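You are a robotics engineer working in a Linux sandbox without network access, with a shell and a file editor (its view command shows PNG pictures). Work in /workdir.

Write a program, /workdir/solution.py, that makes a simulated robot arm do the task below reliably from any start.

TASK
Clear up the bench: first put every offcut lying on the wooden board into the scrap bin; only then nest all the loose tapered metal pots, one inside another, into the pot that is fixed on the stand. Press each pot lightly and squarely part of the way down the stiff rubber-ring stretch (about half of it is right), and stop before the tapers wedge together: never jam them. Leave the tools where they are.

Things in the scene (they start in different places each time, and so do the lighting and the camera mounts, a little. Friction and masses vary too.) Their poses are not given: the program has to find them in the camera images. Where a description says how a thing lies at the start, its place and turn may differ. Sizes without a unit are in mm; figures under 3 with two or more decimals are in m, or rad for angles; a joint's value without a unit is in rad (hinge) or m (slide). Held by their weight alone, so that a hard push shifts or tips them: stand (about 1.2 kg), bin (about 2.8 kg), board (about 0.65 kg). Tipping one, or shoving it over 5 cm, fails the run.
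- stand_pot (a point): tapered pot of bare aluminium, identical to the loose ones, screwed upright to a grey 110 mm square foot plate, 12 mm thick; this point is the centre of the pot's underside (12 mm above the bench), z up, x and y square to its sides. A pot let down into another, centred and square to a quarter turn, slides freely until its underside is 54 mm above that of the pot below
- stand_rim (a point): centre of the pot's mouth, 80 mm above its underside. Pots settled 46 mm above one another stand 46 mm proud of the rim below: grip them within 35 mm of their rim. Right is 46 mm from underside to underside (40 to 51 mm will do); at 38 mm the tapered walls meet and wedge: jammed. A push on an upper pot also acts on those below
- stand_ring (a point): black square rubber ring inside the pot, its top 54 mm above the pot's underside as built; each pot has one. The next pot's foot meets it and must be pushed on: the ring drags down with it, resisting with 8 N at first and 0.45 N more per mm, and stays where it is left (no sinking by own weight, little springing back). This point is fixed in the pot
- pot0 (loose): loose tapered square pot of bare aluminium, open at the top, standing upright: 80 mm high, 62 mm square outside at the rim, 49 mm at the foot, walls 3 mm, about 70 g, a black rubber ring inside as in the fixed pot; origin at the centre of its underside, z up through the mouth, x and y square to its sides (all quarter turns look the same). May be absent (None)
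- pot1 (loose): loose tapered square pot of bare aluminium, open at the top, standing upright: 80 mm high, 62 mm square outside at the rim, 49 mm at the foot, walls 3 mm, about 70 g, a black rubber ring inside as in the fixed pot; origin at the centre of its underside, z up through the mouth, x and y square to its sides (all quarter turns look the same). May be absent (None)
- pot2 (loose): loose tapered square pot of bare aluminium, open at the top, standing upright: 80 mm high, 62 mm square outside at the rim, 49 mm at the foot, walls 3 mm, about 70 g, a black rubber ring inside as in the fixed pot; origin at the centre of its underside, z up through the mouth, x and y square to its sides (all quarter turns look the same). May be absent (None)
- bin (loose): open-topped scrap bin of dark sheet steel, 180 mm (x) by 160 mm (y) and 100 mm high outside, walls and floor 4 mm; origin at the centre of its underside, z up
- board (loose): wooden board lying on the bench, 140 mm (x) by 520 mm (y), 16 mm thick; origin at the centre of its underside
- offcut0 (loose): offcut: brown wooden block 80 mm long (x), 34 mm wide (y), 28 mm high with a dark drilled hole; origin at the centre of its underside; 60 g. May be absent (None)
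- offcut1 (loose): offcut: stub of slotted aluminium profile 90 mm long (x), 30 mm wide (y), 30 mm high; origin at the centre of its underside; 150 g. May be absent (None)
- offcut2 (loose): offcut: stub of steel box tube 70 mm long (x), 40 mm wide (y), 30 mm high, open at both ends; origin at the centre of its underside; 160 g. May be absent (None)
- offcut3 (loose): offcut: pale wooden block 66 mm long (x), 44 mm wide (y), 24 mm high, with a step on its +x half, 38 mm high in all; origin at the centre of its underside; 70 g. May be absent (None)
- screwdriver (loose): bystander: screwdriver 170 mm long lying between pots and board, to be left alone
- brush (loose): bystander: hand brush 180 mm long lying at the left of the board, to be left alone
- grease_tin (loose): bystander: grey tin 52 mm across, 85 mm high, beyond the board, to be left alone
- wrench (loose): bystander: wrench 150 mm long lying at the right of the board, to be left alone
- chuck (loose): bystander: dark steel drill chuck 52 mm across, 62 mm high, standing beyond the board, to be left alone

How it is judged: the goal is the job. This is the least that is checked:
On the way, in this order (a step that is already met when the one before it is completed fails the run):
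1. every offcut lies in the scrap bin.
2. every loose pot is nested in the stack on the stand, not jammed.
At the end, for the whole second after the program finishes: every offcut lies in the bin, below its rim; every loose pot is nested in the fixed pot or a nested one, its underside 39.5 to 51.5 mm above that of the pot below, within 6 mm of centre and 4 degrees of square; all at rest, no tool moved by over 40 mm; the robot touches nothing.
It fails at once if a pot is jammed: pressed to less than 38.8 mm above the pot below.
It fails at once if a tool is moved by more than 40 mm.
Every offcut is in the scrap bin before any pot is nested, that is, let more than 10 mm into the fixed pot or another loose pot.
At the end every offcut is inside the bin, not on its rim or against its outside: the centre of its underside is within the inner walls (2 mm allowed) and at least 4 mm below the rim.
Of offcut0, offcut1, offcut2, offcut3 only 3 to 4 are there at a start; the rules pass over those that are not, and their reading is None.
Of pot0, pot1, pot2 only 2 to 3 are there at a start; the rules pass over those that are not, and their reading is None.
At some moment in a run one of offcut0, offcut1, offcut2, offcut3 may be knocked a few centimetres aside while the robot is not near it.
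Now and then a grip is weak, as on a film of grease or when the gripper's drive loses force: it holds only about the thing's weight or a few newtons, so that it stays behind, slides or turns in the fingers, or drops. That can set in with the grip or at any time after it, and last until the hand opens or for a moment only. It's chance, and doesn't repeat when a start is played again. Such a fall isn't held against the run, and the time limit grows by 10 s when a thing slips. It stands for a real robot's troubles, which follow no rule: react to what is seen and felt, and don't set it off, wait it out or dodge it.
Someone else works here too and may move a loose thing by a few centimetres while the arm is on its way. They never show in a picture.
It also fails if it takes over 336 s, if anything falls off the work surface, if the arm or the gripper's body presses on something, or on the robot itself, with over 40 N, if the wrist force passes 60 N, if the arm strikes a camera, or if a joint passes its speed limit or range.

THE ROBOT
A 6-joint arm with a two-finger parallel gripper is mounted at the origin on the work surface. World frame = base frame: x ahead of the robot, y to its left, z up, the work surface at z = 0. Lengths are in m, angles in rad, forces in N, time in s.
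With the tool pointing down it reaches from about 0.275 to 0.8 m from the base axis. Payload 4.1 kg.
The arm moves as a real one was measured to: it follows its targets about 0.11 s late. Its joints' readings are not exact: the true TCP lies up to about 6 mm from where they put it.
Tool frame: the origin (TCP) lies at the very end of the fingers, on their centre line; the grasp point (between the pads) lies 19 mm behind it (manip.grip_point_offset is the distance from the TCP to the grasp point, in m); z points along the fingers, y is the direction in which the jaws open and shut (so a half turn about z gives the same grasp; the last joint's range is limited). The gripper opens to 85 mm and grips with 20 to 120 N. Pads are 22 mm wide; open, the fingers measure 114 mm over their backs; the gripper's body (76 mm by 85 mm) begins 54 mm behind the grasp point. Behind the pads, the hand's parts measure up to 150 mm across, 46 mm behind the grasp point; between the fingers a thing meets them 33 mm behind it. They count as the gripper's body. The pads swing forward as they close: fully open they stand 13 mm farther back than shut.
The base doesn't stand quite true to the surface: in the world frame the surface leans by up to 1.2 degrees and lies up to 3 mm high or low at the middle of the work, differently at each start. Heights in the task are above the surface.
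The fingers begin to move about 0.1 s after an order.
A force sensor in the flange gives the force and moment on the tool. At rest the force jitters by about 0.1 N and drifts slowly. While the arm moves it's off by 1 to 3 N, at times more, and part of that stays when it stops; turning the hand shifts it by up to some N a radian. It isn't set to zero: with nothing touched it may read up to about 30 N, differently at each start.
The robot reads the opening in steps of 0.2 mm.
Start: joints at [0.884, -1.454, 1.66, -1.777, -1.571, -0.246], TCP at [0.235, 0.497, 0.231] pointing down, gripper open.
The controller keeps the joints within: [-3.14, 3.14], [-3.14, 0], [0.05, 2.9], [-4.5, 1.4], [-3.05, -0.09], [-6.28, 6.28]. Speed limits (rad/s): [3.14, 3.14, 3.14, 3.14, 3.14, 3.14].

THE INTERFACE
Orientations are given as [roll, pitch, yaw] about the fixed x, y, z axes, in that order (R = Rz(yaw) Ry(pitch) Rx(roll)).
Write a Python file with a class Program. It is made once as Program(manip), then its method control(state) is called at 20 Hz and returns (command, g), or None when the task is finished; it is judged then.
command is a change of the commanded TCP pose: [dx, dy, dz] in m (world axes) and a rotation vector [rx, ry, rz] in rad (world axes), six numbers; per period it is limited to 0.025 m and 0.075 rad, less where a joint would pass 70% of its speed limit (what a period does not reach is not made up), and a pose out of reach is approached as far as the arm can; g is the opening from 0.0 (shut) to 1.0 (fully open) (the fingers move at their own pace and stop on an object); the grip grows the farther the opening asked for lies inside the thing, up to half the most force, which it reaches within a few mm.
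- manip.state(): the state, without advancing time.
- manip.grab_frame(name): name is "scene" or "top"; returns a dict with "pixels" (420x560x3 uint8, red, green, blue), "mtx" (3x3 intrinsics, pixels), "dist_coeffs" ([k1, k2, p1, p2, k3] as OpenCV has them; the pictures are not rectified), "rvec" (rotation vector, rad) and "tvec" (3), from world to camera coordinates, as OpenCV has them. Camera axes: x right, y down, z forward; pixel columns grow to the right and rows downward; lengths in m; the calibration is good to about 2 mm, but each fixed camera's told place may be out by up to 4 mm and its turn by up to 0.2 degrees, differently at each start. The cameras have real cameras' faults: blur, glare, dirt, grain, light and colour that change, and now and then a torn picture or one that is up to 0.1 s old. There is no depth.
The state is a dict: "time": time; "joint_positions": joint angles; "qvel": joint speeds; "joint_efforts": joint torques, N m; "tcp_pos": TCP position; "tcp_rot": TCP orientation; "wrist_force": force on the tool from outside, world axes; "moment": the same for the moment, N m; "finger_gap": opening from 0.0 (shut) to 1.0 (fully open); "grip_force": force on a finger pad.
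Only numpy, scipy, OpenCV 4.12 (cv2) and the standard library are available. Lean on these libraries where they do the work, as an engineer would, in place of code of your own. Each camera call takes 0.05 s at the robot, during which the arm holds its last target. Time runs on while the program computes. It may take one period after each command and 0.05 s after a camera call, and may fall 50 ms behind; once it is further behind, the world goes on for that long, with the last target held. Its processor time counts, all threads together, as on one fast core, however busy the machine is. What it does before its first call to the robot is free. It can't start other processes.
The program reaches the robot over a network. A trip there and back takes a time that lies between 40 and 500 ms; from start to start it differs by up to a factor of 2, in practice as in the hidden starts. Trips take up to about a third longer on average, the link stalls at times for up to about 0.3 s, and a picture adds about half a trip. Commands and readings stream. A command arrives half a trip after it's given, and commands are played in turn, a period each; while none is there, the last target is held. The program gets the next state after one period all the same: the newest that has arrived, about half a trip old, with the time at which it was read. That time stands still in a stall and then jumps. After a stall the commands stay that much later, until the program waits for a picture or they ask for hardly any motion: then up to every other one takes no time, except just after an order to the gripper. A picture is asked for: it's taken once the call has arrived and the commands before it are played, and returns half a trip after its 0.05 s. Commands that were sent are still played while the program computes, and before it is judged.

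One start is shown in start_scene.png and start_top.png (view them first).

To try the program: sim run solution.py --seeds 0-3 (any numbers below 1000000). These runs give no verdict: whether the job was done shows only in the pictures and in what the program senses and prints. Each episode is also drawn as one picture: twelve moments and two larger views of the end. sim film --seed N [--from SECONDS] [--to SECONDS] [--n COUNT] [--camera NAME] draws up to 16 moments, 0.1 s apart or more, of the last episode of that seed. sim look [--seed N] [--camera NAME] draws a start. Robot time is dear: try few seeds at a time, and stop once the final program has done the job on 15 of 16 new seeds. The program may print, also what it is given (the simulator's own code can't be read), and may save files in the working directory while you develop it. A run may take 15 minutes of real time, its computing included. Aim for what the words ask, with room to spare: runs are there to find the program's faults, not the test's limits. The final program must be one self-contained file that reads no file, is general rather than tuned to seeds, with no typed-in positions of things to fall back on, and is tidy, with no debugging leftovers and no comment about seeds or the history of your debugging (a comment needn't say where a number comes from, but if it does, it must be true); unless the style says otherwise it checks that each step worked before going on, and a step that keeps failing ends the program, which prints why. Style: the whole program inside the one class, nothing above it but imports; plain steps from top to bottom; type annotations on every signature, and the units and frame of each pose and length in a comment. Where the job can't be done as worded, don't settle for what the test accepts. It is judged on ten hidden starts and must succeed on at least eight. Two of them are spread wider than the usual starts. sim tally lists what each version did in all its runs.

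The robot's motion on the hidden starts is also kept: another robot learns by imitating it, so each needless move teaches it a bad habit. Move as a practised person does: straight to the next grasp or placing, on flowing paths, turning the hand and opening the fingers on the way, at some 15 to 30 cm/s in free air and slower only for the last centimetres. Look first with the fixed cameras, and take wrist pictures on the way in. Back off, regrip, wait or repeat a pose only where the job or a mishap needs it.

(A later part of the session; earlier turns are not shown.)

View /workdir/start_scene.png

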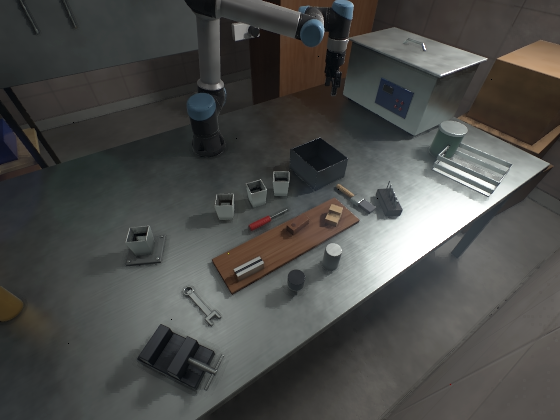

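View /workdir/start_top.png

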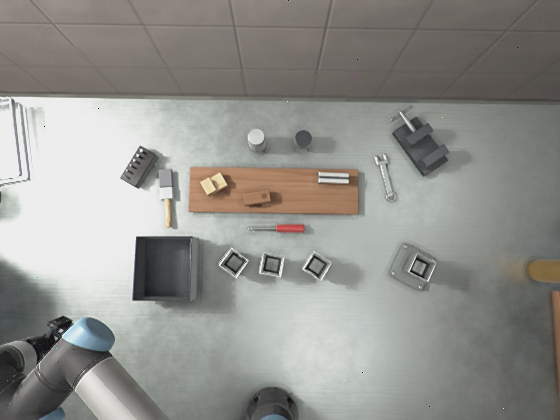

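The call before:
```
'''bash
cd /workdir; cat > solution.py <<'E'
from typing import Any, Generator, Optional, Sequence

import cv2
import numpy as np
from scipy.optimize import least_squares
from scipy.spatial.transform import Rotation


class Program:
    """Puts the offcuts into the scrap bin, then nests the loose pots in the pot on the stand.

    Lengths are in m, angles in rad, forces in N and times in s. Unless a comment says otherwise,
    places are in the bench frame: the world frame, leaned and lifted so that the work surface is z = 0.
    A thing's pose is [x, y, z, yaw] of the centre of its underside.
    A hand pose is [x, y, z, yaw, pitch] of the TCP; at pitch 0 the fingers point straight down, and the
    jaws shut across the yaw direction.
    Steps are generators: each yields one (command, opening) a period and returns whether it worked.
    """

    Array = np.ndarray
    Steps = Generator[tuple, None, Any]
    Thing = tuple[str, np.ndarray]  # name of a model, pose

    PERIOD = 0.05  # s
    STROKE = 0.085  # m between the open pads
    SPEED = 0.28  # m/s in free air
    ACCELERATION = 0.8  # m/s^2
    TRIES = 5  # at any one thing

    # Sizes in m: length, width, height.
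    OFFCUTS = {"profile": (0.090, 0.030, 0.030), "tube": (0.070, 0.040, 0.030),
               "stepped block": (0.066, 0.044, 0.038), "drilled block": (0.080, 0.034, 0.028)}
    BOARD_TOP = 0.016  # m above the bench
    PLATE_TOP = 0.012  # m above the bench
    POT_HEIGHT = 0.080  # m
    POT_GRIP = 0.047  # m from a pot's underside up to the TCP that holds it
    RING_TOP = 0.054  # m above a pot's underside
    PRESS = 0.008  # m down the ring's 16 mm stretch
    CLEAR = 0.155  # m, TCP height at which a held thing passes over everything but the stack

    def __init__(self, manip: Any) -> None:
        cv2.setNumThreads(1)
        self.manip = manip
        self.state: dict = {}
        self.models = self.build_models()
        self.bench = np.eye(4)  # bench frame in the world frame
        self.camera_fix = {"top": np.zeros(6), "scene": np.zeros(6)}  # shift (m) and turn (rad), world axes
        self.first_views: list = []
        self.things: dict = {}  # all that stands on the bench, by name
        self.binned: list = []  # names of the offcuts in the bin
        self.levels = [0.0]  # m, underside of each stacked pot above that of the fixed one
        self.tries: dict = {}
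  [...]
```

        if surprise @ np.linalg.solve(self.offset_spread() + spread, surprise) > 14:
            self.error_spread[5:, 5:] += np.diag([0.002, 0.002, 0.012]) ** 2
        gain = self.error_spread @ self.error_to_offset.T @ np.linalg.inv(self.offset_spread() + spread)
        self.error += gain @ surprise
        self.error_spread -= gain @ self.error_to_offset @ self.error_spread

    def measure_held_pot(self, views: list) -> None:
        """Find the held pot, which may have slid down in the fingers, in the cameras that can see it."""
        blockers = self.blockers("")
        fits = []
        for slid in (0.0, 0.010, 0.020):
            start = np.r_[self.goal[:3] + self.offset() - [0, 0, slid], self.goal[3]]
            pose, score = self.fit(views, "pot", start, [0.006, 0.006, 0.005, 0], blockers, rounds=4)
            fits.append((score - 0.05 * (slid > 0), pose))
        score, pose = fits[int(np.argmax([entry[0] for entry in fits]))]
        certainty = np.eye(3)  # 1/m^2
        for view in views:
            strength, shift, _ = self.edge_profiles(view, "pot", pose, blockers, np.zeros(4))
            weight = np.clip(strength[:, strength.shape[1] // 2], 0, 1)
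            certainty += (shift[:3] * weight) @ shift[:3].T / 0.5 ** 2
        if score > 0.3:
            self.learn_offset(pose[:3] - self.goal[:3], np.linalg.inv(certainty) + np.eye(3) * 0.0006 ** 2)

    # ---------------------------------------------------------------------------------- motion

    def tcp(self) -> Array:
        return (self.state["tcp_pos"] - self.bench[:3, 3]) @ self.bench[:3, :3]

    def wrench(self) -> Array:
        """Force (N) and moment (N m) on the tool, bench axes, not zeroed."""
        return (np.array([self.state["wrist_force"], self.state["moment"]]) @ self.bench[:3, :3]).ravel()

    def gap(self) -> float:
        return self.STROKE * self.state["finger_gap"]

    def nearest_yaw(self, yaw: float, period: float) -> float:
        """The yaw equal to `yaw` up to `period` that is the least turn away, within the last joint's range."""
        now = np.clip(self.goal[3], -2.5, 2.5)
        return now + (yaw - now + period / 2) % period - period / 2

    def send(self, goal: Array) -> tuple[Array, float]:
        """The command that takes the target to the hand pose `goal`."""
        self.goal = np.array(goal, float)
        self.lean += 0.15 * (Rotation.from_matrix(self.bench[:3, :3]).as_rotvec() - self.lean)
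        place = self.bench[:3, :3] @ self.goal[:3] + self.bench[:3, 3]
        turn = Rotation.from_rotvec(self.lean) * Rotation.from_euler("xyz", [np.pi, self.goal[4], self.goal[3]])
        command = np.r_[place - self.sent[0], (turn * self.sent[1].inv()).as_rotvec()]
        self.sent = (place, turn)
        return command, float(self.opening / self.STROKE)

    def wait(self, seconds: float) -> Steps:
        for _ in range(round(seconds / self.PERIOD)):
            yield self.send(self.goal)

    def back_off(self, rise: float) -> Steps:
        """Bring the target straight back to where the hand is, and `rise` (m) above it."""
        way = self.tcp() + [0, 0, rise] - self.goal[:3]
        count = int(np.linalg.norm(way) / 0.02) + 1
        for _ in range(count):
            yield self.send(self.goal + np.r_[way / count, 0, 0])
        yield from self.wait(0.35)

    def travel(self, target: Array, opening: Optional[float] = None) -> Steps:
        """Go up, across and down to the hand pose `target` in one sweep, passing over the stack if need be."""
        start, end = self.goal[:3], target[:3]
        stand = self.things["stand"][1]
        hanging = self.POT_GRIP if self.held > 0.052 else 0.012  # m that reach below the TCP
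        over = stand[2] + self.levels[-1] + self.POT_HEIGHT + hanging + 0.028
        length = np.linalg.norm(end[:2] - start[:2])
        across = np.linspace(start, end, 2 + int(length / 0.01))
        away = np.linalg.norm(across[:, :2] - stand[:2], axis=1)
        near = np.flatnonzero(away < 0.125)
        across[:, 2] = max(self.CLEAR, hanging + 0.115) if length > 0.03 else 0.0
        across[near, 2] = np.maximum(across[near, 2], over)
        across[[0, -1], 2] = np.maximum(across[[0, -1], 2], [start[2], end[2]])
        corners = sorted({0, len(across) - 1, *(near[[0, -1]] if len(near) and over > self.CLEAR else [])})
        return (yield from self.move([*across[corners], end], target[3:], straight=(0.07, 0.02), opening=opening))

    def move(self, points: Sequence, angles: Optional[Sequence] = None, straight: tuple = (0.0, 0.0),
             slow: tuple = (0.0, 1.0), limit: float = 18.0, opening: Optional[float] = None) -> Steps:
        """Follow `points` (m) to the yaw and pitch `angles`; stop on a drop or a push of over `limit` (N).

        The hand keeps its turn for the first and last `straight` (m) and takes the last slow[0] (m) at slow[1] (m/s).
        The fingers go to `opening` (m) on the way.
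        """
        path = self.plan(points, self.goal[3:] if angles is None else np.array(angles), straight, slow)
        forces = [self.wrench()[:3]]
        for index, goal in enumerate(path):
            if opening is not None and index >= min(14, len(path) // 2):
                self.opening = opening
            yield self.send(goal)
            forces.append(self.wrench()[:3])
            if np.linalg.norm(forces[-1] - np.median(forces[-20:], axis=0)) > limit:
                self.report("the hand bumped into something")
                yield from self.back_off(0.005)
                return False
            if self.dropped():
                self.report("the grip was lost")
                yield from self.brake(path[index:])
                return False
        return True

    def brake(self, path: Array) -> Steps:
        """Come to rest along the first few hand poses of `path`."""
        for index in (0.8, 1.4, 1.8, 2.0):
            yield self.send([np.interp(index, np.arange(len(path)), column) for column in path.T])

    def plan(self, points: Sequence, angles: Array, straight: tuple, slow: tuple) -> Array:
        """One hand pose for each period, along `points` with the corners rounded and the speed ramped."""
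        corners = [self.goal[:3]]
        for point in points:
            if np.linalg.norm(point - corners[-1]) > 0.002:
                corners.append(np.array(point))
        corners = corners[:max(1, len(corners) - 1)] + [np.array(points[-1]) + [0, 0, 1e-6]]
        curve = [corners[0]]
        t = np.linspace(0, 1, 20)[:, None]
        for before, corner, after in zip(corners, corners[1:], corners[2:]):
            back, ahead = np.linalg.norm(corner - before), np.linalg.norm(after - corner)
            entry = corner + (before - corner) / back * min(0.055, 0.98 * np.linalg.norm(corner - curve[-1]))
            leave = corner + (after - corner) / ahead * min(0.055, ahead * (0.98 if after is corners[-1] else 0.5))
            curve += list((1 - t) ** 2 * entry + 2 * t * (1 - t) * corner + t ** 2 * leave)
        curve = np.array(curve + [corners[-1]])
        arc = np.r_[0, np.cumsum(np.linalg.norm(np.diff(curve, axis=0), axis=1))]
        s, ds = np.linspace(0, arc[-1], 200, retstep=True)  # m along the path
        curve = np.stack([np.interp(s, arc, column) for column in curve.T], axis=1)

        first, last = min(straight[0], 0.4 * s[-1]), s[-1] - min(straight[1], 0.3 * s[-1])
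        share = np.clip((s - first) / (last - first), 0, 1)
        turns = self.goal[3:] + np.outer(share ** 2 * (3 - 2 * share), angles - self.goal[3:])

        bend = np.linalg.norm(np.gradient(np.gradient(curve, ds, axis=0), ds, axis=0), axis=1)
        twist = np.abs(np.gradient(turns, ds, axis=0)) @ [1 / 1.2, 1 / 0.7]  # s/m at the turning rates (rad/s) allowed
        speed = np.min([np.where(s > s[-1] - slow[0], min(slow[1], self.SPEED), self.SPEED),
                        np.sqrt(1.2 / (bend + 1e-6)), 1 / (twist + 1e-6)], axis=0)
        speed[[0, -1]] = 0
        speed = np.sqrt(np.min(speed ** 2 + 2 * self.ACCELERATION * np.abs(s[:, None] - s), axis=1))
        times = np.r_[0, np.cumsum(2 * ds / (speed[1:] + speed[:-1]))]
        ticks = np.linspace(0, times[-1], int(times[-1] / self.PERIOD) + 2)[1:]
        return np.stack([np.interp(ticks, times, column) for column in np.c_[curve, turns].T], axis=1)

    # ---------------------------------------------------------------------------------- finding things

    def survey(self) -> None:
        """Find everything, and from what both cameras see, the bench's lean."""
        for count in (1, 3):
            self.things = {}
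            views = self.first_views = self.look(["top", "scene"], count)
            self.things["board"] = ("board", self.find_board(views[0]))
            self.calibrate(views, 0.015)
            self.things["bin"] = ("bin", self.find(views, "bin", 0.0, (0.45, 0), (0.27, 0.62), 3, rise=0.008)[0][0])
            pots = self.find_pots(views)
            if len(pots) < 3:
                continue
            reach = [0.002, 0.002, 0.002, 0.03]
            plate = [self.fit(views, "stand", pose, reach, rounds=1)[1] / self.fit(views, "pot", pose, reach, rounds=1)[1]
                     for pose in pots]
            self.things["stand"] = ("stand", pots.pop(int(np.argmax(plate))))
            self.things.update({f"pot {index + 1}": ("pot", pose) for index, pose in enumerate(pots[:3])})
            self.calibrate(views, 0.008)
            if len(self.find_offcuts(views, list(self.OFFCUTS), 0.55 if count == 1 else 0.45)) >= 3:
                self.report("found " + ", ".join(self.things))
                return
        raise RuntimeError(f"the pictures show only: {', '.join(self.things)}")

    def check_nothing_missed(self, views: list) -> None:
        """With the board nearly clear, look again for an offcut or a pot that the first pictures hid."""
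        unseen = [name for name in self.OFFCUTS if name not in self.things and name not in self.binned]
        if unseen:
            self.things["board"] = ("board", self.find_board(views[0]))
            self.find_offcuts(views, unseen, 0.62)
        pots = [name for name in self.things if name.startswith("pot")]
        for name in pots:
            self.track(views, name)
        if len(pots) == 2:
            for pose in self.find_pots(views)[:1]:
                self.things["pot 3"] = ("pot", pose * [1, 1, 0, 1])

    def find_board(self, view: dict) -> Array:
        """The board's pose: where its outline best parts wood colour from grey."""
        cell = 0.006  # m
        plane = self.grid((0.6, 0.0), (0.35, 0.6), cell, self.BOARD_TOP)
        flat = cv2.blur(self.warmth(view, plane), (3, 3))
        offsets = self.grid((0, 0), (0.3, 0.3), cell, 0.0)
        best = (-np.inf, None)
        for yaw in np.arange(-1.2, 1.2, 0.05):
            local = np.abs(self.place(offsets, np.array([0, 0, 0, -yaw])))
            outside = np.maximum(local[..., 0] - 0.07, local[..., 1] - 0.26)
            kernel = np.float32(-np.sign(outside) * (np.abs(outside) < 0.02))
            kernel[kernel < 0] *= (kernel > 0).sum() / (kernel < 0).sum()
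            _, score, _, (column, row) = cv2.minMaxLoc(cv2.filter2D(flat, -1, kernel))
            if score > best[0]:
                best = (score, np.r_[plane[row, column, :2], 0, yaw])
        return self.fit([view], "board", best[1], [0.008, 0.008, 0, 0.04])[0]

    def find_pots(self, views: list) -> list:
        """Poses of the upright pots that are not among the known things, the clearest first."""
        poses = []
        for pose, score in self.find(views, "pot", 0.003, (0.45, 0), (0.27, 0.62), 14, self.blockers(""), rise=0.008):
            free = all(self.distance(pose[None, :3] * [1, 1, 0], name)[0] > 0.015
                       for name in self.things if name not in self.OFFCUTS)
            if score > 0.55 and free and all(np.linalg.norm(pose[:2] - other[:2]) > 0.05 for other in poses):
                poses.append(pose)
        return poses

    def find_offcuts(self, views: list, names: list, least: float) -> list:
        """Add those of the offcuts `names` that show on the board with a score over `least`."""
        board = self.things["board"][1]
        extent = np.abs(self.place(self.rectangle(0.14, 0.52, 0), board * [0, 0, 0, 1])).max(axis=0)[:2]
        patch = self.grid((0, 0), (1, 1), 0.25, 1.0)
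        wood, grey = (np.array([np.median(self.warmth(view, self.place(patch * size, board))) for view in views])
                      for size in ([0.06, 0.24, self.BOARD_TOP], [0.25, 0.4, 0.0]))
        candidates = []
        for name in names:
            for pose, score in self.find(views, name, self.BOARD_TOP, board[:2], extent, 8, self.blockers("")):
                if self.distance(pose[None, :3] * [1, 1, 0], "board")[0] < -0.005:
                    top = self.place(patch * self.models[name]["face"] * [0.35, 0.35, 1], pose)
                    tint = np.array([np.median(self.warmth(view, top)) for view in views])
                    wooden = np.mean((tint - grey) / np.maximum(wood - grey, 0.02)) > 0.45
                    candidates.append((score - 0.3 * (wooden != ("block" in name)), name, pose))
        added = []
        for index in np.argsort([-entry[0] for entry in candidates]):
            score, name, pose = candidates[index]
            apart = all(np.linalg.norm(pose[:2] - self.things[other][1][:2]) > 0.055 for other in added)
            if score > least and name not in added and apart:
                self.things[name] = (name, pose)
                added.append(name)
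        return added

    def track(self, views: list, name: str, extra: Optional[Array] = None) -> tuple[float, float]:
        """Follow a thing that may have been moved a few cm; `extra` are further solids that may hide it.

        Returns how well it shows, and how far (m) its pose was changed.
        """
        kind, old = self.things[name]
        blockers = self.blockers(name) if extra is None else np.r_[self.blockers(name), extra]
        reach = [0.003, 0.003, 0, 0.04]
        pose, score = self.fit(views, kind, old, reach, blockers)
        for other, other_score in self.find(views, kind, old[2], old[:2], (0.065, 0.065), 4, blockers):
            free = all(self.distance(other[None, :3], neighbour)[0] > 0.005
                       for neighbour in self.things if neighbour not in (name, "board"))
            if other_score > max(score + 0.12, 0.45) and free:
                pose, score = self.fit(views, kind, other, reach, blockers)
                break
        shift = max(np.linalg.norm(pose[:2] - old[:2]), 0.03 * abs(np.sin(pose[3] - old[3])) * (kind not in ("pot", "stand")),
                    0.015 * abs(np.sin(2 * (pose[3] - old[3]))))
        if shift < 0.002 or score < 0.35:
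            return score, 0.0
        if shift > 0.012:
            self.report(f"the {name} has moved {shift * 1e3:.0f} mm")
        period = self.models[kind]["period"]
        pose[3] = old[3] + (pose[3] - old[3] + period / 2) % period - period / 2
        self.things[name] = (kind, pose)
        return score, shift

    def calibrate(self, views: list, doubt: float) -> None:
        """Fit the bench's lean and the cameras' small errors so that both cameras agree on the known things.

        `doubt` (m) is how far they may disagree now. The things' poses are then fitted anew.
        """
        pixels, heights = [[], []], []
        for kind, pose in self.things.values():
            top = self.models[kind]["face"][2]
            marks = np.array([[0, -0.2, top], [0, 0.2, top]] if kind == "board" else [[0, 0, 0.7 * top]])
            heights += list(marks[:, 2] + self.PLATE_TOP * (kind == "stand"))
            for seen, view in zip(pixels, views):
                own = self.fit([view], kind, pose, [doubt, doubt, 0, 0.03], rounds=4)[0]
                seen += list(self.project(view, self.place(marks, own)))

        def misfit(errors: np.ndarray) -> np.ndarray:
            # Each error is in units of its usual size: lean (rad), height (m), camera shifts (m) and turns (rad).
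            middle = np.array([0.5, 0, 0])
            self.bench[:3, :3] = cv2.Rodrigues(np.r_[errors[:2] * 0.012, 0])[0]
            self.bench[:3, 3] = middle + [0, 0, errors[2] * 0.0018] - self.bench[:3, :3] @ middle
            for camera, fix in zip(views, errors[3:].reshape(2, 6)):
                self.camera_fix[camera["name"]] = fix * np.repeat([0.002, 0.0015], 3)
            first, second = (self.unproject(camera, marked, np.array(heights)) for camera, marked in zip(views, pixels))
            return np.r_[(first - second)[:, :2].ravel() / 0.001, errors]

        misfit(least_squares(misfit, np.zeros(15), loss="soft_l1", f_scale=2.0, max_nfev=12).x)
        for name, (kind, pose) in self.things.items():
            start = np.r_[pose[:2], self.PLATE_TOP * (kind == "stand"), pose[3]]
            self.things[name] = (kind, self.fit(views, kind, start, [0.008, 0.008, 0, 0.05], rounds=5)[0])

    # ---------------------------------------------------------------------------------- edge matching

    def find(self, views: list, kind: str, z: float, centre: Sequence, extent: Sequence, count: int,
             blockers: Optional[Array] = None, rise: float = 0.0) -> list:
        """(pose, score) of a model standing at height `z` +- `rise` (m) within `extent` (m) of `centre`, best first."""
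        model = self.models[kind]
        reach = [0.006, 0.006, rise, 0.007 / max(0.06, model["face"][0])]
        found = [self.fit(views, kind, pose + [0, 0, 0, flip], reach, blockers, rounds=2)
                 for pose in self.propose(views, model["face"], z, np.array(centre), np.array(extent), count)
                 for flip in ((0, np.pi) if model["period"] > np.pi else (0,))]
        return [found[index] for index in np.argsort([-score for _, score in found])]

    def propose(self, views: list, face: Array, z: float, centre: Array, extent: Array, count: int) -> list:
        """The `count` poses at which the outline of a level rectangle `face` (m: length, width, height) shows best."""
        cell = 0.003 if face[0] < 0.15 else 0.005  # m
        radius = np.hypot(face[0], face[1]) / 2 + 2 * cell
        plane = self.grid(centre, extent + radius, cell, z + face[2])
        slopes = []  # of each picture laid onto the plane, along x and y
        for view in views:
            pixels = np.float32(self.project(view, plane))
            flat = cv2.remap(view["slopes"], pixels, None, cv2.INTER_LINEAR)
            axes = np.gradient(pixels, axis=(1, 0))
            scale = 2 / sum(np.linalg.norm(axis, axis=2, keepdims=True) for axis in axes)
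            slopes.append([(flat[..., :2] * axis[..., :1] + flat[..., 2:] * axis[..., 1:]) * scale for axis in axes])
        offsets = self.grid((0, 0), (radius, radius), cell, 0.0)
        yaws = np.arange(0, np.pi / 2 if face[0] == face[1] else np.pi, np.pi / 24)
        scores = []
        for yaw in yaws:
            c, s = float(np.cos(yaw)), float(np.sin(yaw))
            lengthwise = sum(cv2.magnitude(*cv2.split(c * gx + s * gy)) - cv2.magnitude(*cv2.split(c * gy - s * gx))
                             for gx, gy in slopes)
            outside = np.abs(self.place(offsets, np.array([0, 0, 0, -yaw])))[..., :2] - face[:2] / 2
            sides = np.exp(-0.5 * (outside / (0.85 * cell)) ** 2) * (outside[..., ::-1] < -cell)
            scores.append(cv2.filter2D(lengthwise, -1, np.float32(sides / sides.sum(axis=(0, 1)) @ [1, -1])))
        scores = np.array(scores)
        best = scores.max(axis=0)
        inside = (np.abs(plane[..., :2] - centre) <= extent).all(axis=2)
        peaks = np.argwhere((best == cv2.dilate(best, np.ones((5, 5)))) & inside)
        peaks = peaks[np.argsort(-best[tuple(peaks.T)])[:count]]
        return [np.r_[plane[row, column, :2], z, yaws[scores[:, row, column].argmax()]] for row, column in peaks]

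    def fit(self, views: list, kind: str, pose: Array, reach: Sequence, blockers: Optional[Array] = None,
            rounds: int = 3) -> tuple[Array, float]:
        """The pose within about `reach` (m, m, m, rad) of `pose` that lays a model's edges on those seen, and its score."""
        pose, reach = np.array(pose, float), np.array(reach, float)
        score = 0.0
        for _ in range(rounds):
            changes = np.stack(np.meshgrid(*[np.linspace(-r, r, 7 if r else 1) for r in reach]), axis=-1).reshape(-1, 4)
            totals, weight = -1e-6 * np.abs(changes).sum(axis=1), 0.0
            for view in views:
                strength, shift, span = self.edge_profiles(view, kind, pose, blockers, reach)
                width = strength.shape[1]
                index = (8 * changes @ shift + width / 2).astype(np.int32) + np.arange(len(span)) * width
                totals += strength.ravel()[index] @ span
                weight += span.sum()
            best = np.argmax(totals)
            pose += changes[best]
            score = totals[best] / max(weight, 60.0)
            reach *= 0.4
        return pose, float(score)

    def edge_profiles(self, view: dict, kind: str, pose: Array, blockers: Optional[Array],
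                      reach: Array) -> tuple[Array, Array, Array]:
        """For each piece of a model's edges in sight: the edge strength across it in steps of 1/8 pixel,
        its shift (pixels) per unit of x, y, z and yaw, and its length (pixels)."""
        model = self.models[kind]
        ends, solids = self.place(model["ends"], pose), self.place(model["solids"], pose)
        pixels = self.project(view, ends)
        span = np.linalg.norm(pixels[:, 1] - pixels[:, 0], axis=1)
        hidden = self.hidden(ends.mean(axis=1), view, solids if blockers is None else np.r_[solids, blockers])
        seen = (span > 1.5) & ~hidden
        if not seen.any():
            return np.zeros((0, 1)), np.zeros((4, 0)), np.zeros(0)
        middle, pixels, span, bright = ends[seen].mean(axis=1), pixels[seen], span[seen], model["bright"][seen, None]
        along = (pixels[:, 1] - pixels[:, 0]) / span[:, None]
        left = along[:, ::-1] * [1, -1]
        moves = np.r_[np.broadcast_to(np.eye(3)[:, None], (3, *middle.shape)), [np.cross([0, 0, 1], middle - pose[:3])]]
        shift = np.sum((self.project(view, middle + 1e-4 * moves) - self.project(view, middle)) * left, axis=2) / 1e-4

        half = int(np.max(np.abs(shift).T @ reach) * 8) + 2
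        share = np.linspace(0.12, 0.88, 5)[:, None]
        spots = (pixels[:, :1] * (1 - share) + pixels[:, 1:] * share)[:, :, None]
        spots = spots + left[:, None, None] * np.arange(-half, half + 1)[:, None] / 8
        slopes = cv2.remap(view["slopes"], np.float32(spots.reshape(len(span) * 5, -1, 2)), None, cv2.INTER_CUBIC)
        slopes = slopes.reshape(len(span), 5, -1, 2, 2).mean(axis=1)
        across, stray = (np.einsum("nsdc,nd->nsc", slopes, axis) for axis in (left, along))
        strength = (1 - np.abs(bright)) * np.linalg.norm(across, axis=2) + bright * across[..., 0]
        return np.float32(strength - 0.5 * np.linalg.norm(stray, axis=2)), shift, np.float32(np.minimum(span, 9))

    def hidden(self, points: Array, view: dict, solids: Array) -> Array:
        """Which points lie behind one of the convex `solids` (8 corners each, in m), seen from a camera."""
        faces = solids[:, [[0, 1, 2], [4, 5, 6], [0, 1, 5], [1, 2, 6], [2, 3, 7], [3, 0, 4]]]
        normal = np.cross(faces[:, :, 1] - faces[:, :, 0], faces[:, :, 2] - faces[:, :, 0])
        normal /= np.linalg.norm(normal, axis=2, keepdims=True)
        normal *= np.sign(np.sum(normal * (faces[:, :, 0] - solids.mean(axis=1)[:, None]), axis=2, keepdims=True))
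        depth = np.sum(normal * faces[:, :, 0], axis=2, keepdims=True) - 0.0003 - normal @ points.T
        rate = normal @ (self.camera(view)[1] - points).T + 1e-12
        enter = np.where(rate < 0, depth / rate, 0).max(axis=1)
        leave = np.where(rate > 0, depth / rate, 1).min(axis=1)
        return (enter < leave).any(axis=0)

    # ---------------------------------------------------------------------------------- cameras

    def look(self, cameras: Sequence, count: int = 1) -> list:
        """One view for each camera, from the mean of `count` pictures."""
        views = [self.make_view(name, [self.manip.grab_frame(name) for _ in range(count)]) for name in cameras]
        self.state = self.manip.state()
        return views

    @staticmethod
    def make_view(name: str, frames: list) -> dict:
        """A picture with its slopes of brightness and warmth, scaled by the local contrast so that glare counts little."""
        image = np.mean([frame["pixels"] for frame in frames], axis=0, dtype=np.float32)
        shades = cv2.GaussianBlur(cv2.transform(image, np.float32([[0.3, 0.45, 0.25], [0.6, 0, -0.6]])), (0, 0), 0.4)
        slopes = np.dstack([cv2.Scharr(shades, -1, 1, 0, scale=1 / 32), cv2.Scharr(shades, -1, 0, 1, scale=1 / 32)])
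        power = cv2.transform(slopes * slopes, np.ones((1, 4), np.float32))
        contrast = np.sqrt(cv2.GaussianBlur(power, (0, 0), 3.5)) + np.sqrt(np.median(power[::4, ::4])) + 2
        frame = frames[0]
        turn = cv2.Rodrigues(np.asarray(frame["rvec"], float))[0]  # world to camera
        return {"name": name, "image": image, "slopes": slopes / contrast[..., None], "mtx": frame["mtx"],
                "dist": np.ravel(frame["dist_coeffs"]), "turn": turn, "eye": -turn.T @ np.ravel(frame["tvec"])}

    def warmth(self, view: dict, points: Array) -> Array:
        """How much redder than blue the picture is at a grid of points (m)."""
        colour = cv2.remap(view["image"], np.float32(self.project(view, points)), None, cv2.INTER_LINEAR,
                           borderMode=cv2.BORDER_REPLICATE)
        return (colour[..., 0] - colour[..., 2]) / (colour.sum(axis=2) + 40)

    def camera(self, view: dict) -> tuple[Array, Array]:
        """The rotation from bench to camera axes, and the camera's place (m) in the bench frame."""
        fix, axes = self.camera_fix[view["name"]], self.bench[:3, :3]
        return view["turn"] @ cv2.Rodrigues(fix[3:])[0] @ axes, (view["eye"] + fix[:3] - self.bench[:3, 3]) @ axes

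    def project(self, view: dict, points: Array) -> Array:
        """Pixels of points (m). Unlike cv2.projectPoints this spends no time on Jacobians."""
        turn, eye = self.camera(view)
        local = (points - eye) @ turn.T
        x, y = local[..., 0] / local[..., 2], local[..., 1] / local[..., 2]
        k1, k2, p1, p2, k3 = view["dist"]
        r2 = x * x + y * y
        radial = 1 + r2 * (k1 + r2 * (k2 + r2 * k3))
        bent = np.stack([x * radial + 2 * p1 * x * y + p2 * (r2 + 2 * x * x),
                         y * radial + 2 * p2 * x * y + p1 * (r2 + 2 * y * y)], axis=-1)
        return bent * np.diag(view["mtx"])[:2] + view["mtx"][:2, 2]

    def unproject(self, view: dict, pixels: Sequence, heights: Array) -> Array:
        """The points (m) at `heights` (m) that show at `pixels`."""
        turn, eye = self.camera(view)
        rays = cv2.undistortPoints(np.reshape(pixels, (-1, 1, 2)), view["mtx"], view["dist"])
        rays = np.c_[rays[:, 0], np.ones(len(rays))] @ turn
        return eye + rays * ((heights - eye[2]) / rays[:, 2])[:, None]

    # ---------------------------------------------------------------------------------- shapes
    # A solid is 8 corners: two rings of 4. An edge is a row [start, end, bright], where bright says how surely
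    # its left side (+1) or its right side (-1), seen from above, is the brighter. A part is (edges, solids).

    def blockers(self, skip: str) -> Array:
        """Solids that may hide something: the arm, the hand, the bin and the stack, less the thing `skip`."""
        q = self.state["joint_positions"]
        out, side, up = Rotation.from_euler("z", q[0]).as_matrix().T
        shoulder = 0.1625 * up  # m, world frame
        elbow = shoulder + 0.425 * (np.cos(q[1]) * out - np.sin(q[1]) * up)
        wrist = elbow + 0.392 * (np.cos(q[1] + q[2]) * out - np.sin(q[1] + q[2]) * up)
        links = []
        for start, end, radius in ((shoulder + 0.138 * side, elbow + 0.138 * side, 0.06), (elbow, elbow + 0.138 * side, 0.06),
                                   (elbow, wrist, 0.045), (wrist, wrist + 0.133 * side, 0.048),
                                   (wrist + 0.133 * side, wrist + 0.133 * side + 0.1 * out, 0.048)):
            axis = (end - start) / np.linalg.norm(end - start)
            square = side if abs(axis @ side) < 0.5 else out
            ring = self.rectangle(2 * radius, 2 * radius, 0) @ np.array([square, np.cross(axis, square), axis])
            links.append(np.r_[start - radius * axis + ring, end + radius * axis + ring])
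        solids = [(np.array(links) - self.bench[:3, 3]) @ self.bench[:3, :3],
                  self.hand_solids(np.r_[self.tcp(), self.state["tcp_rot"][2], self.goal[4]], self.gap())]
        for name in ("bin", "stand"):
            if name != skip and name in self.things:
                solids.append(self.place(self.models[name]["solids"], self.things[name][1]))
        return np.concatenate(solids)

    def hand_solids(self, pose: Array, gap: float) -> Array:
        """The gripper's body, then the fingers and their linkages, at a hand pose with the pads `gap` (m) apart."""
        solids = [np.r_[self.rectangle(0.076, 0.085, 0.073), self.rectangle(0.09, 0.09, 0.30)]]
        for way in (-1, 1):
            solids.append(np.r_[self.rectangle(0.024, 0.014, 0.002), self.rectangle(0.024, 0.016, 0.045)]
                          + [0, way * (gap / 2 + 0.007), 0])
            solids.append(np.r_[self.rectangle(0.03, 0.03, 0.04), self.rectangle(0.042, 0.048, 0.075)]
                          + [0, way * (gap / 2 + 0.010), 0])
        return self.place(np.array(solids) @ Rotation.from_euler("y", pose[4]).as_matrix().T, pose)

    def build_models(self) -> dict:
        """Edge models of all things; sizes in m, in each thing's own frame."""
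        turns = np.arange(6) * np.pi / 3
        hole = self.outline(np.c_[0.022 + 0.008 * np.cos(turns), 0.008 * np.sin(turns), np.full(6, 0.028)], -1)
        slot = self.outline(self.rectangle(0.090, 0.008, 0.030), -1)[::2]
        drilled, profile = self.box(0.080, 0.034, 0.028, bright=0.25), self.box(0.090, 0.030, 0.030)
        steps = [self.box(0.033, 0.044, 0.024, x=-0.0165), self.box(0.033, 0.044, 0.038, x=0.0165, bright=0.5)]
        scrap_bin = self.vessel(self.rectangle(0.18, 0.16, 0), self.rectangle(0.18, 0.16, 0.1), 0.004)

        edges, solids = self.vessel(self.rectangle(0.049, 0.049, 0), self.rectangle(0.062, 0.062, self.POT_HEIGHT), 0.003)
        tip, lift = Rotation.from_euler("y", 1.49).as_matrix().T, np.array([-0.04, 0, 0.0244])  # onto its side, mouth to +x
        fallen = (np.c_[edges[:, :3] @ tip + lift, edges[:, 3:6] @ tip + lift, edges[:, 6]], solids @ tip + lift)

        models = {
            "pot": self.model([self.pot(0.0, True)], (0.054, 0.054, self.POT_HEIGHT), np.pi / 2),
            "fallen pot": self.model([fallen], (0.080, 0.058, 0.055), 2 * np.pi),
            "stand": self.stack_model([0.0]),
            "bin": self.model([scrap_bin], (0.178, 0.158, 0.1), np.pi, piece=0.04),
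            "board": self.model([self.box(0.14, 0.52, self.BOARD_TOP)], (0.14, 0.52, self.BOARD_TOP), np.pi, piece=0.05),
            "profile": self.model([(np.r_[profile[0], slot], profile[1])], self.OFFCUTS["profile"], np.pi),
            "tube": self.model([self.box(*self.OFFCUTS["tube"])], self.OFFCUTS["tube"], np.pi),
            "stepped block": self.model(steps, (0.066, 0.044, 0.031), 2 * np.pi),
            "drilled block": self.model([(np.r_[drilled[0], hole], drilled[1])], self.OFFCUTS["drilled block"], 2 * np.pi),
        }
        for name, (length, width, height) in self.OFFCUTS.items():
            for way, size in (("upside down", (length, width, height)), ("on its side", (length, height, width)),
                              ("on end", (width, height, length))):
                models[f"{name} {way}"] = self.model([self.box(*size)], size, np.pi)
        return models

    def stack_model(self, levels: list) -> dict:
        """The stand with a pot at each of `levels` (m above the fixed pot's underside)."""
        plate = self.frustum(self.rectangle(0.11, 0.11, -self.PLATE_TOP), self.rectangle(0.11, 0.11, 0))
        pots = [self.pot(level, level == levels[-1]) for level in levels]
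        model = self.model([plate] + pots, (0.054, 0.054, levels[-1] + self.POT_HEIGHT), np.pi / 2)
        model["size"][:2] = 0.062  # the plate is too low to be in the hand's way
        return model

    def pot(self, z: float, open_top: bool) -> tuple[Array, Array]:
        """A pot with its underside at `z` (m). Its thin bright rim and black ring are as wide as they look, blurred."""
        foot = self.rectangle(0.049, 0.049, z)
        edges, walls = self.vessel(foot, self.rectangle(0.062, 0.062, z + self.POT_HEIGHT), 0.003)
        squares = [(0.066, 0.0805, 1), (0.054, 0.0805, -1), (0.047, 0.054, -1), (0.033, 0.047, 1)][:4 if open_top else 1]
        marks = [self.outline(self.rectangle(side, side, z + height), bright) for side, height, bright in squares]
        return np.concatenate([edges[:8]] + marks), np.r_[walls, [np.r_[foot, foot + [0, 0, 0.003]]]]

    @staticmethod
    def model(parts: list, face: Sequence, period: float, piece: float = 0.022) -> dict:
        """Parts with their edges cut into pieces about `piece` (m) long. `face` is the length, width and height (m)
        of the top outline, `period` the turn (rad) after which the thing looks the same."""
        pieces = []
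        for edge in np.concatenate([edges for edges, _ in parts]):
            count = max(1, round(np.linalg.norm(edge[3:6] - edge[:3]) / piece))
            cuts = np.linspace(edge[:3], edge[3:6], count + 1)
            pieces.append(np.c_[cuts[:-1], cuts[1:], np.full(count, edge[6])])
        pieces, solids = np.concatenate(pieces), np.concatenate([solids for _, solids in parts])
        return {"ends": pieces[:, :6].reshape(-1, 2, 3), "bright": pieces[:, 6], "solids": solids,
                "size": solids.max(axis=(0, 1)) * [2, 2, 1], "face": np.array(face), "period": period}

    def vessel(self, foot: Array, rim: Array, wall: float) -> tuple[Array, Array]:
        """Four walls, `wall` (m) thick, between two rectangles."""
        low, high = (ring - wall * np.sign(ring) * [1, 1, 0] for ring in (foot, rim))
        walls = [[foot[i - 1], foot[i], low[i], low[i - 1], rim[i - 1], rim[i], high[i], high[i - 1]] for i in range(4)]
        return np.r_[self.frustum(foot, rim)[0], self.outline(high, -1)], np.array(walls)

    def box(self, length: float, width: float, height: float, x: float = 0.0, bright: float = 0.0) -> tuple[Array, Array]:
        foot, top = (self.rectangle(length, width, z) + [x, 0, 0] for z in (0, height))
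        return self.frustum(foot, top, bright)

    def frustum(self, foot: Array, top: Array, bright: float = 0.0) -> tuple[Array, Array]:
        return np.r_[self.outline(foot, 0), np.c_[foot, top, np.zeros(4)], self.outline(top, bright)], np.r_[foot, top][None]

    @staticmethod
    def outline(corners: Array, bright: float) -> Array:
        return np.c_[corners, np.roll(corners, -1, axis=0), np.full(len(corners), bright)]

    @staticmethod
    def rectangle(length: float, width: float, z: float) -> Array:
        """Corners (m), counter-clockwise from above."""
        return np.array([[-1, -1, 1], [1, -1, 1], [1, 1, 1], [-1, 1, 1]]) * [length / 2, width / 2, z]

    @staticmethod
    def grid(centre: Sequence, extent: Sequence, cell: float, z: float) -> Array:
        """Points `cell` (m) apart at height `z` (m), within `extent` (m) of `centre`; rows run along x."""
        x, y = np.meshgrid(*[mid + cell * np.arange(-int(half / cell), int(half / cell) + 1) for mid, half in zip(centre, extent)])
        return np.stack([x, y, np.full(x.shape, z)], axis=-1)

    @staticmethod
    def place(points: Array, pose: Array) -> Array:
        """Points (m) of a thing's own frame in the bench frame."""
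        c, s = np.cos(pose[3]), np.sin(pose[3])
        return points @ np.array([[c, s, 0], [-s, c, 0], [0, 0, 1]]) + pose[:3]
E
cat > ts.py <<'E'
from util import *
import sys,time,io,contextlib,glob
from solution import Program
from multiprocessing import Pool
class M:
    def __init__(s,fr,st): s.fr,s.st,s.n=fr,st,0
    def state(s): return s.st
    def grab_frame(s,c): s.n+=1; return s.fr[c][(s.n-1)%len(s.fr[c])]
class P(Program):
    def find(s,v,k,*a,**kw):
        r=Program.find(s,v,k,*a,**kw); s.L.setdefault(k,r); return r
def one(s):
    fr,st=load(s); p=P(M(fr,st)); p.state=st; p.L={}; t=time.process_time()
    with contextlib.redirect_stdout(io.StringIO()): p.survey()
    t=time.process_time()-t
    o=[]
    for q,c in p.L['pot']:
        if all(np.hypot(*(q-x[0])[:2])>.04 for x in o): o.append((q,c))
    from tv import draw
    im=draw(p,p.first_views[0],list(p.things.values()),(80,110,490,340),2)
    return '%d t%.2f n%d pots %d %s | '%(s,t,p.manip.n,sum(k.startswith('pot') for k in p.things),' '.join('%.2f'%c for q,c in o[:6]))+' '.join('%s %.2f'%(k[:4],p.fit(p.first_views,k,p.things[k][1],[0,0,0,0],rounds=1)[1]) for k in p.OFFCUTS if k in p.things),im
if __name__=='__main__':
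    R=Pool(4).map(one,range(24))
    for l,_ in R: print(l)
    ims=[cv2.resize(r[1],None,fx=.6,fy=.6,interpolation=cv2.INTER_AREA) for r in R]
    cv2.imwrite('pics/z.png',np.vstack([np.hstack(ims[i:i+4]) for i in range(0,24,4)]))
E
export OMP_NUM_THREADS=1 OPENBLAS_NUM_THREADS=1; python3 ts.py
```

View /workdir/pics/z.png

```text
multiprocessing.pool.RemoteTraceback: 
"""
Traceback (most recent call last):
  File "/workdir/ts.py", line 20, in one
    im=draw(p,p.first_views[0],list(p.things.values()),(80,110,490,340),2)
  File "/workdir/tv.py", line 9, in draw
    v=~p.hidden(e.mean(1),p.camera(view)[1],p.place(m['solids'],pose))
       ~~~~~~~~^^^^^^^^^^^^^^^^^^^^^^^^^^^^^^^^^^^^^^^^^^^^^^^^^^^^^^^
  File "/workdir/solution.py", line 832, in hidden
    rate = normal @ (self.camera(view)[1] - points).T + 1e-12
                     ~~~~~~~~~~~^^^^^^
  File "/workdir/solution.py", line 866, in camera
    fix, axes = self.camera_fix[view["name"]], self.bench[:3, :3]
                                ~~~~^^^^^^^^
IndexError: only integers, slices (`:`), ellipsis (`...`), numpy.newaxis (`None`) and integer or boolean arrays are valid indices
"""

The above exception was the direct cause of the following exception:

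Traceback (most recent call last):
  File "/workdir/ts.py", line 23, in <module>
    R=Pool(4).map(one,range(24))
IndexError: only integers, slices (`:`), ellipsis (`...`), numpy.newaxis (`None`) and integer or boolean arrays are valid indices
```

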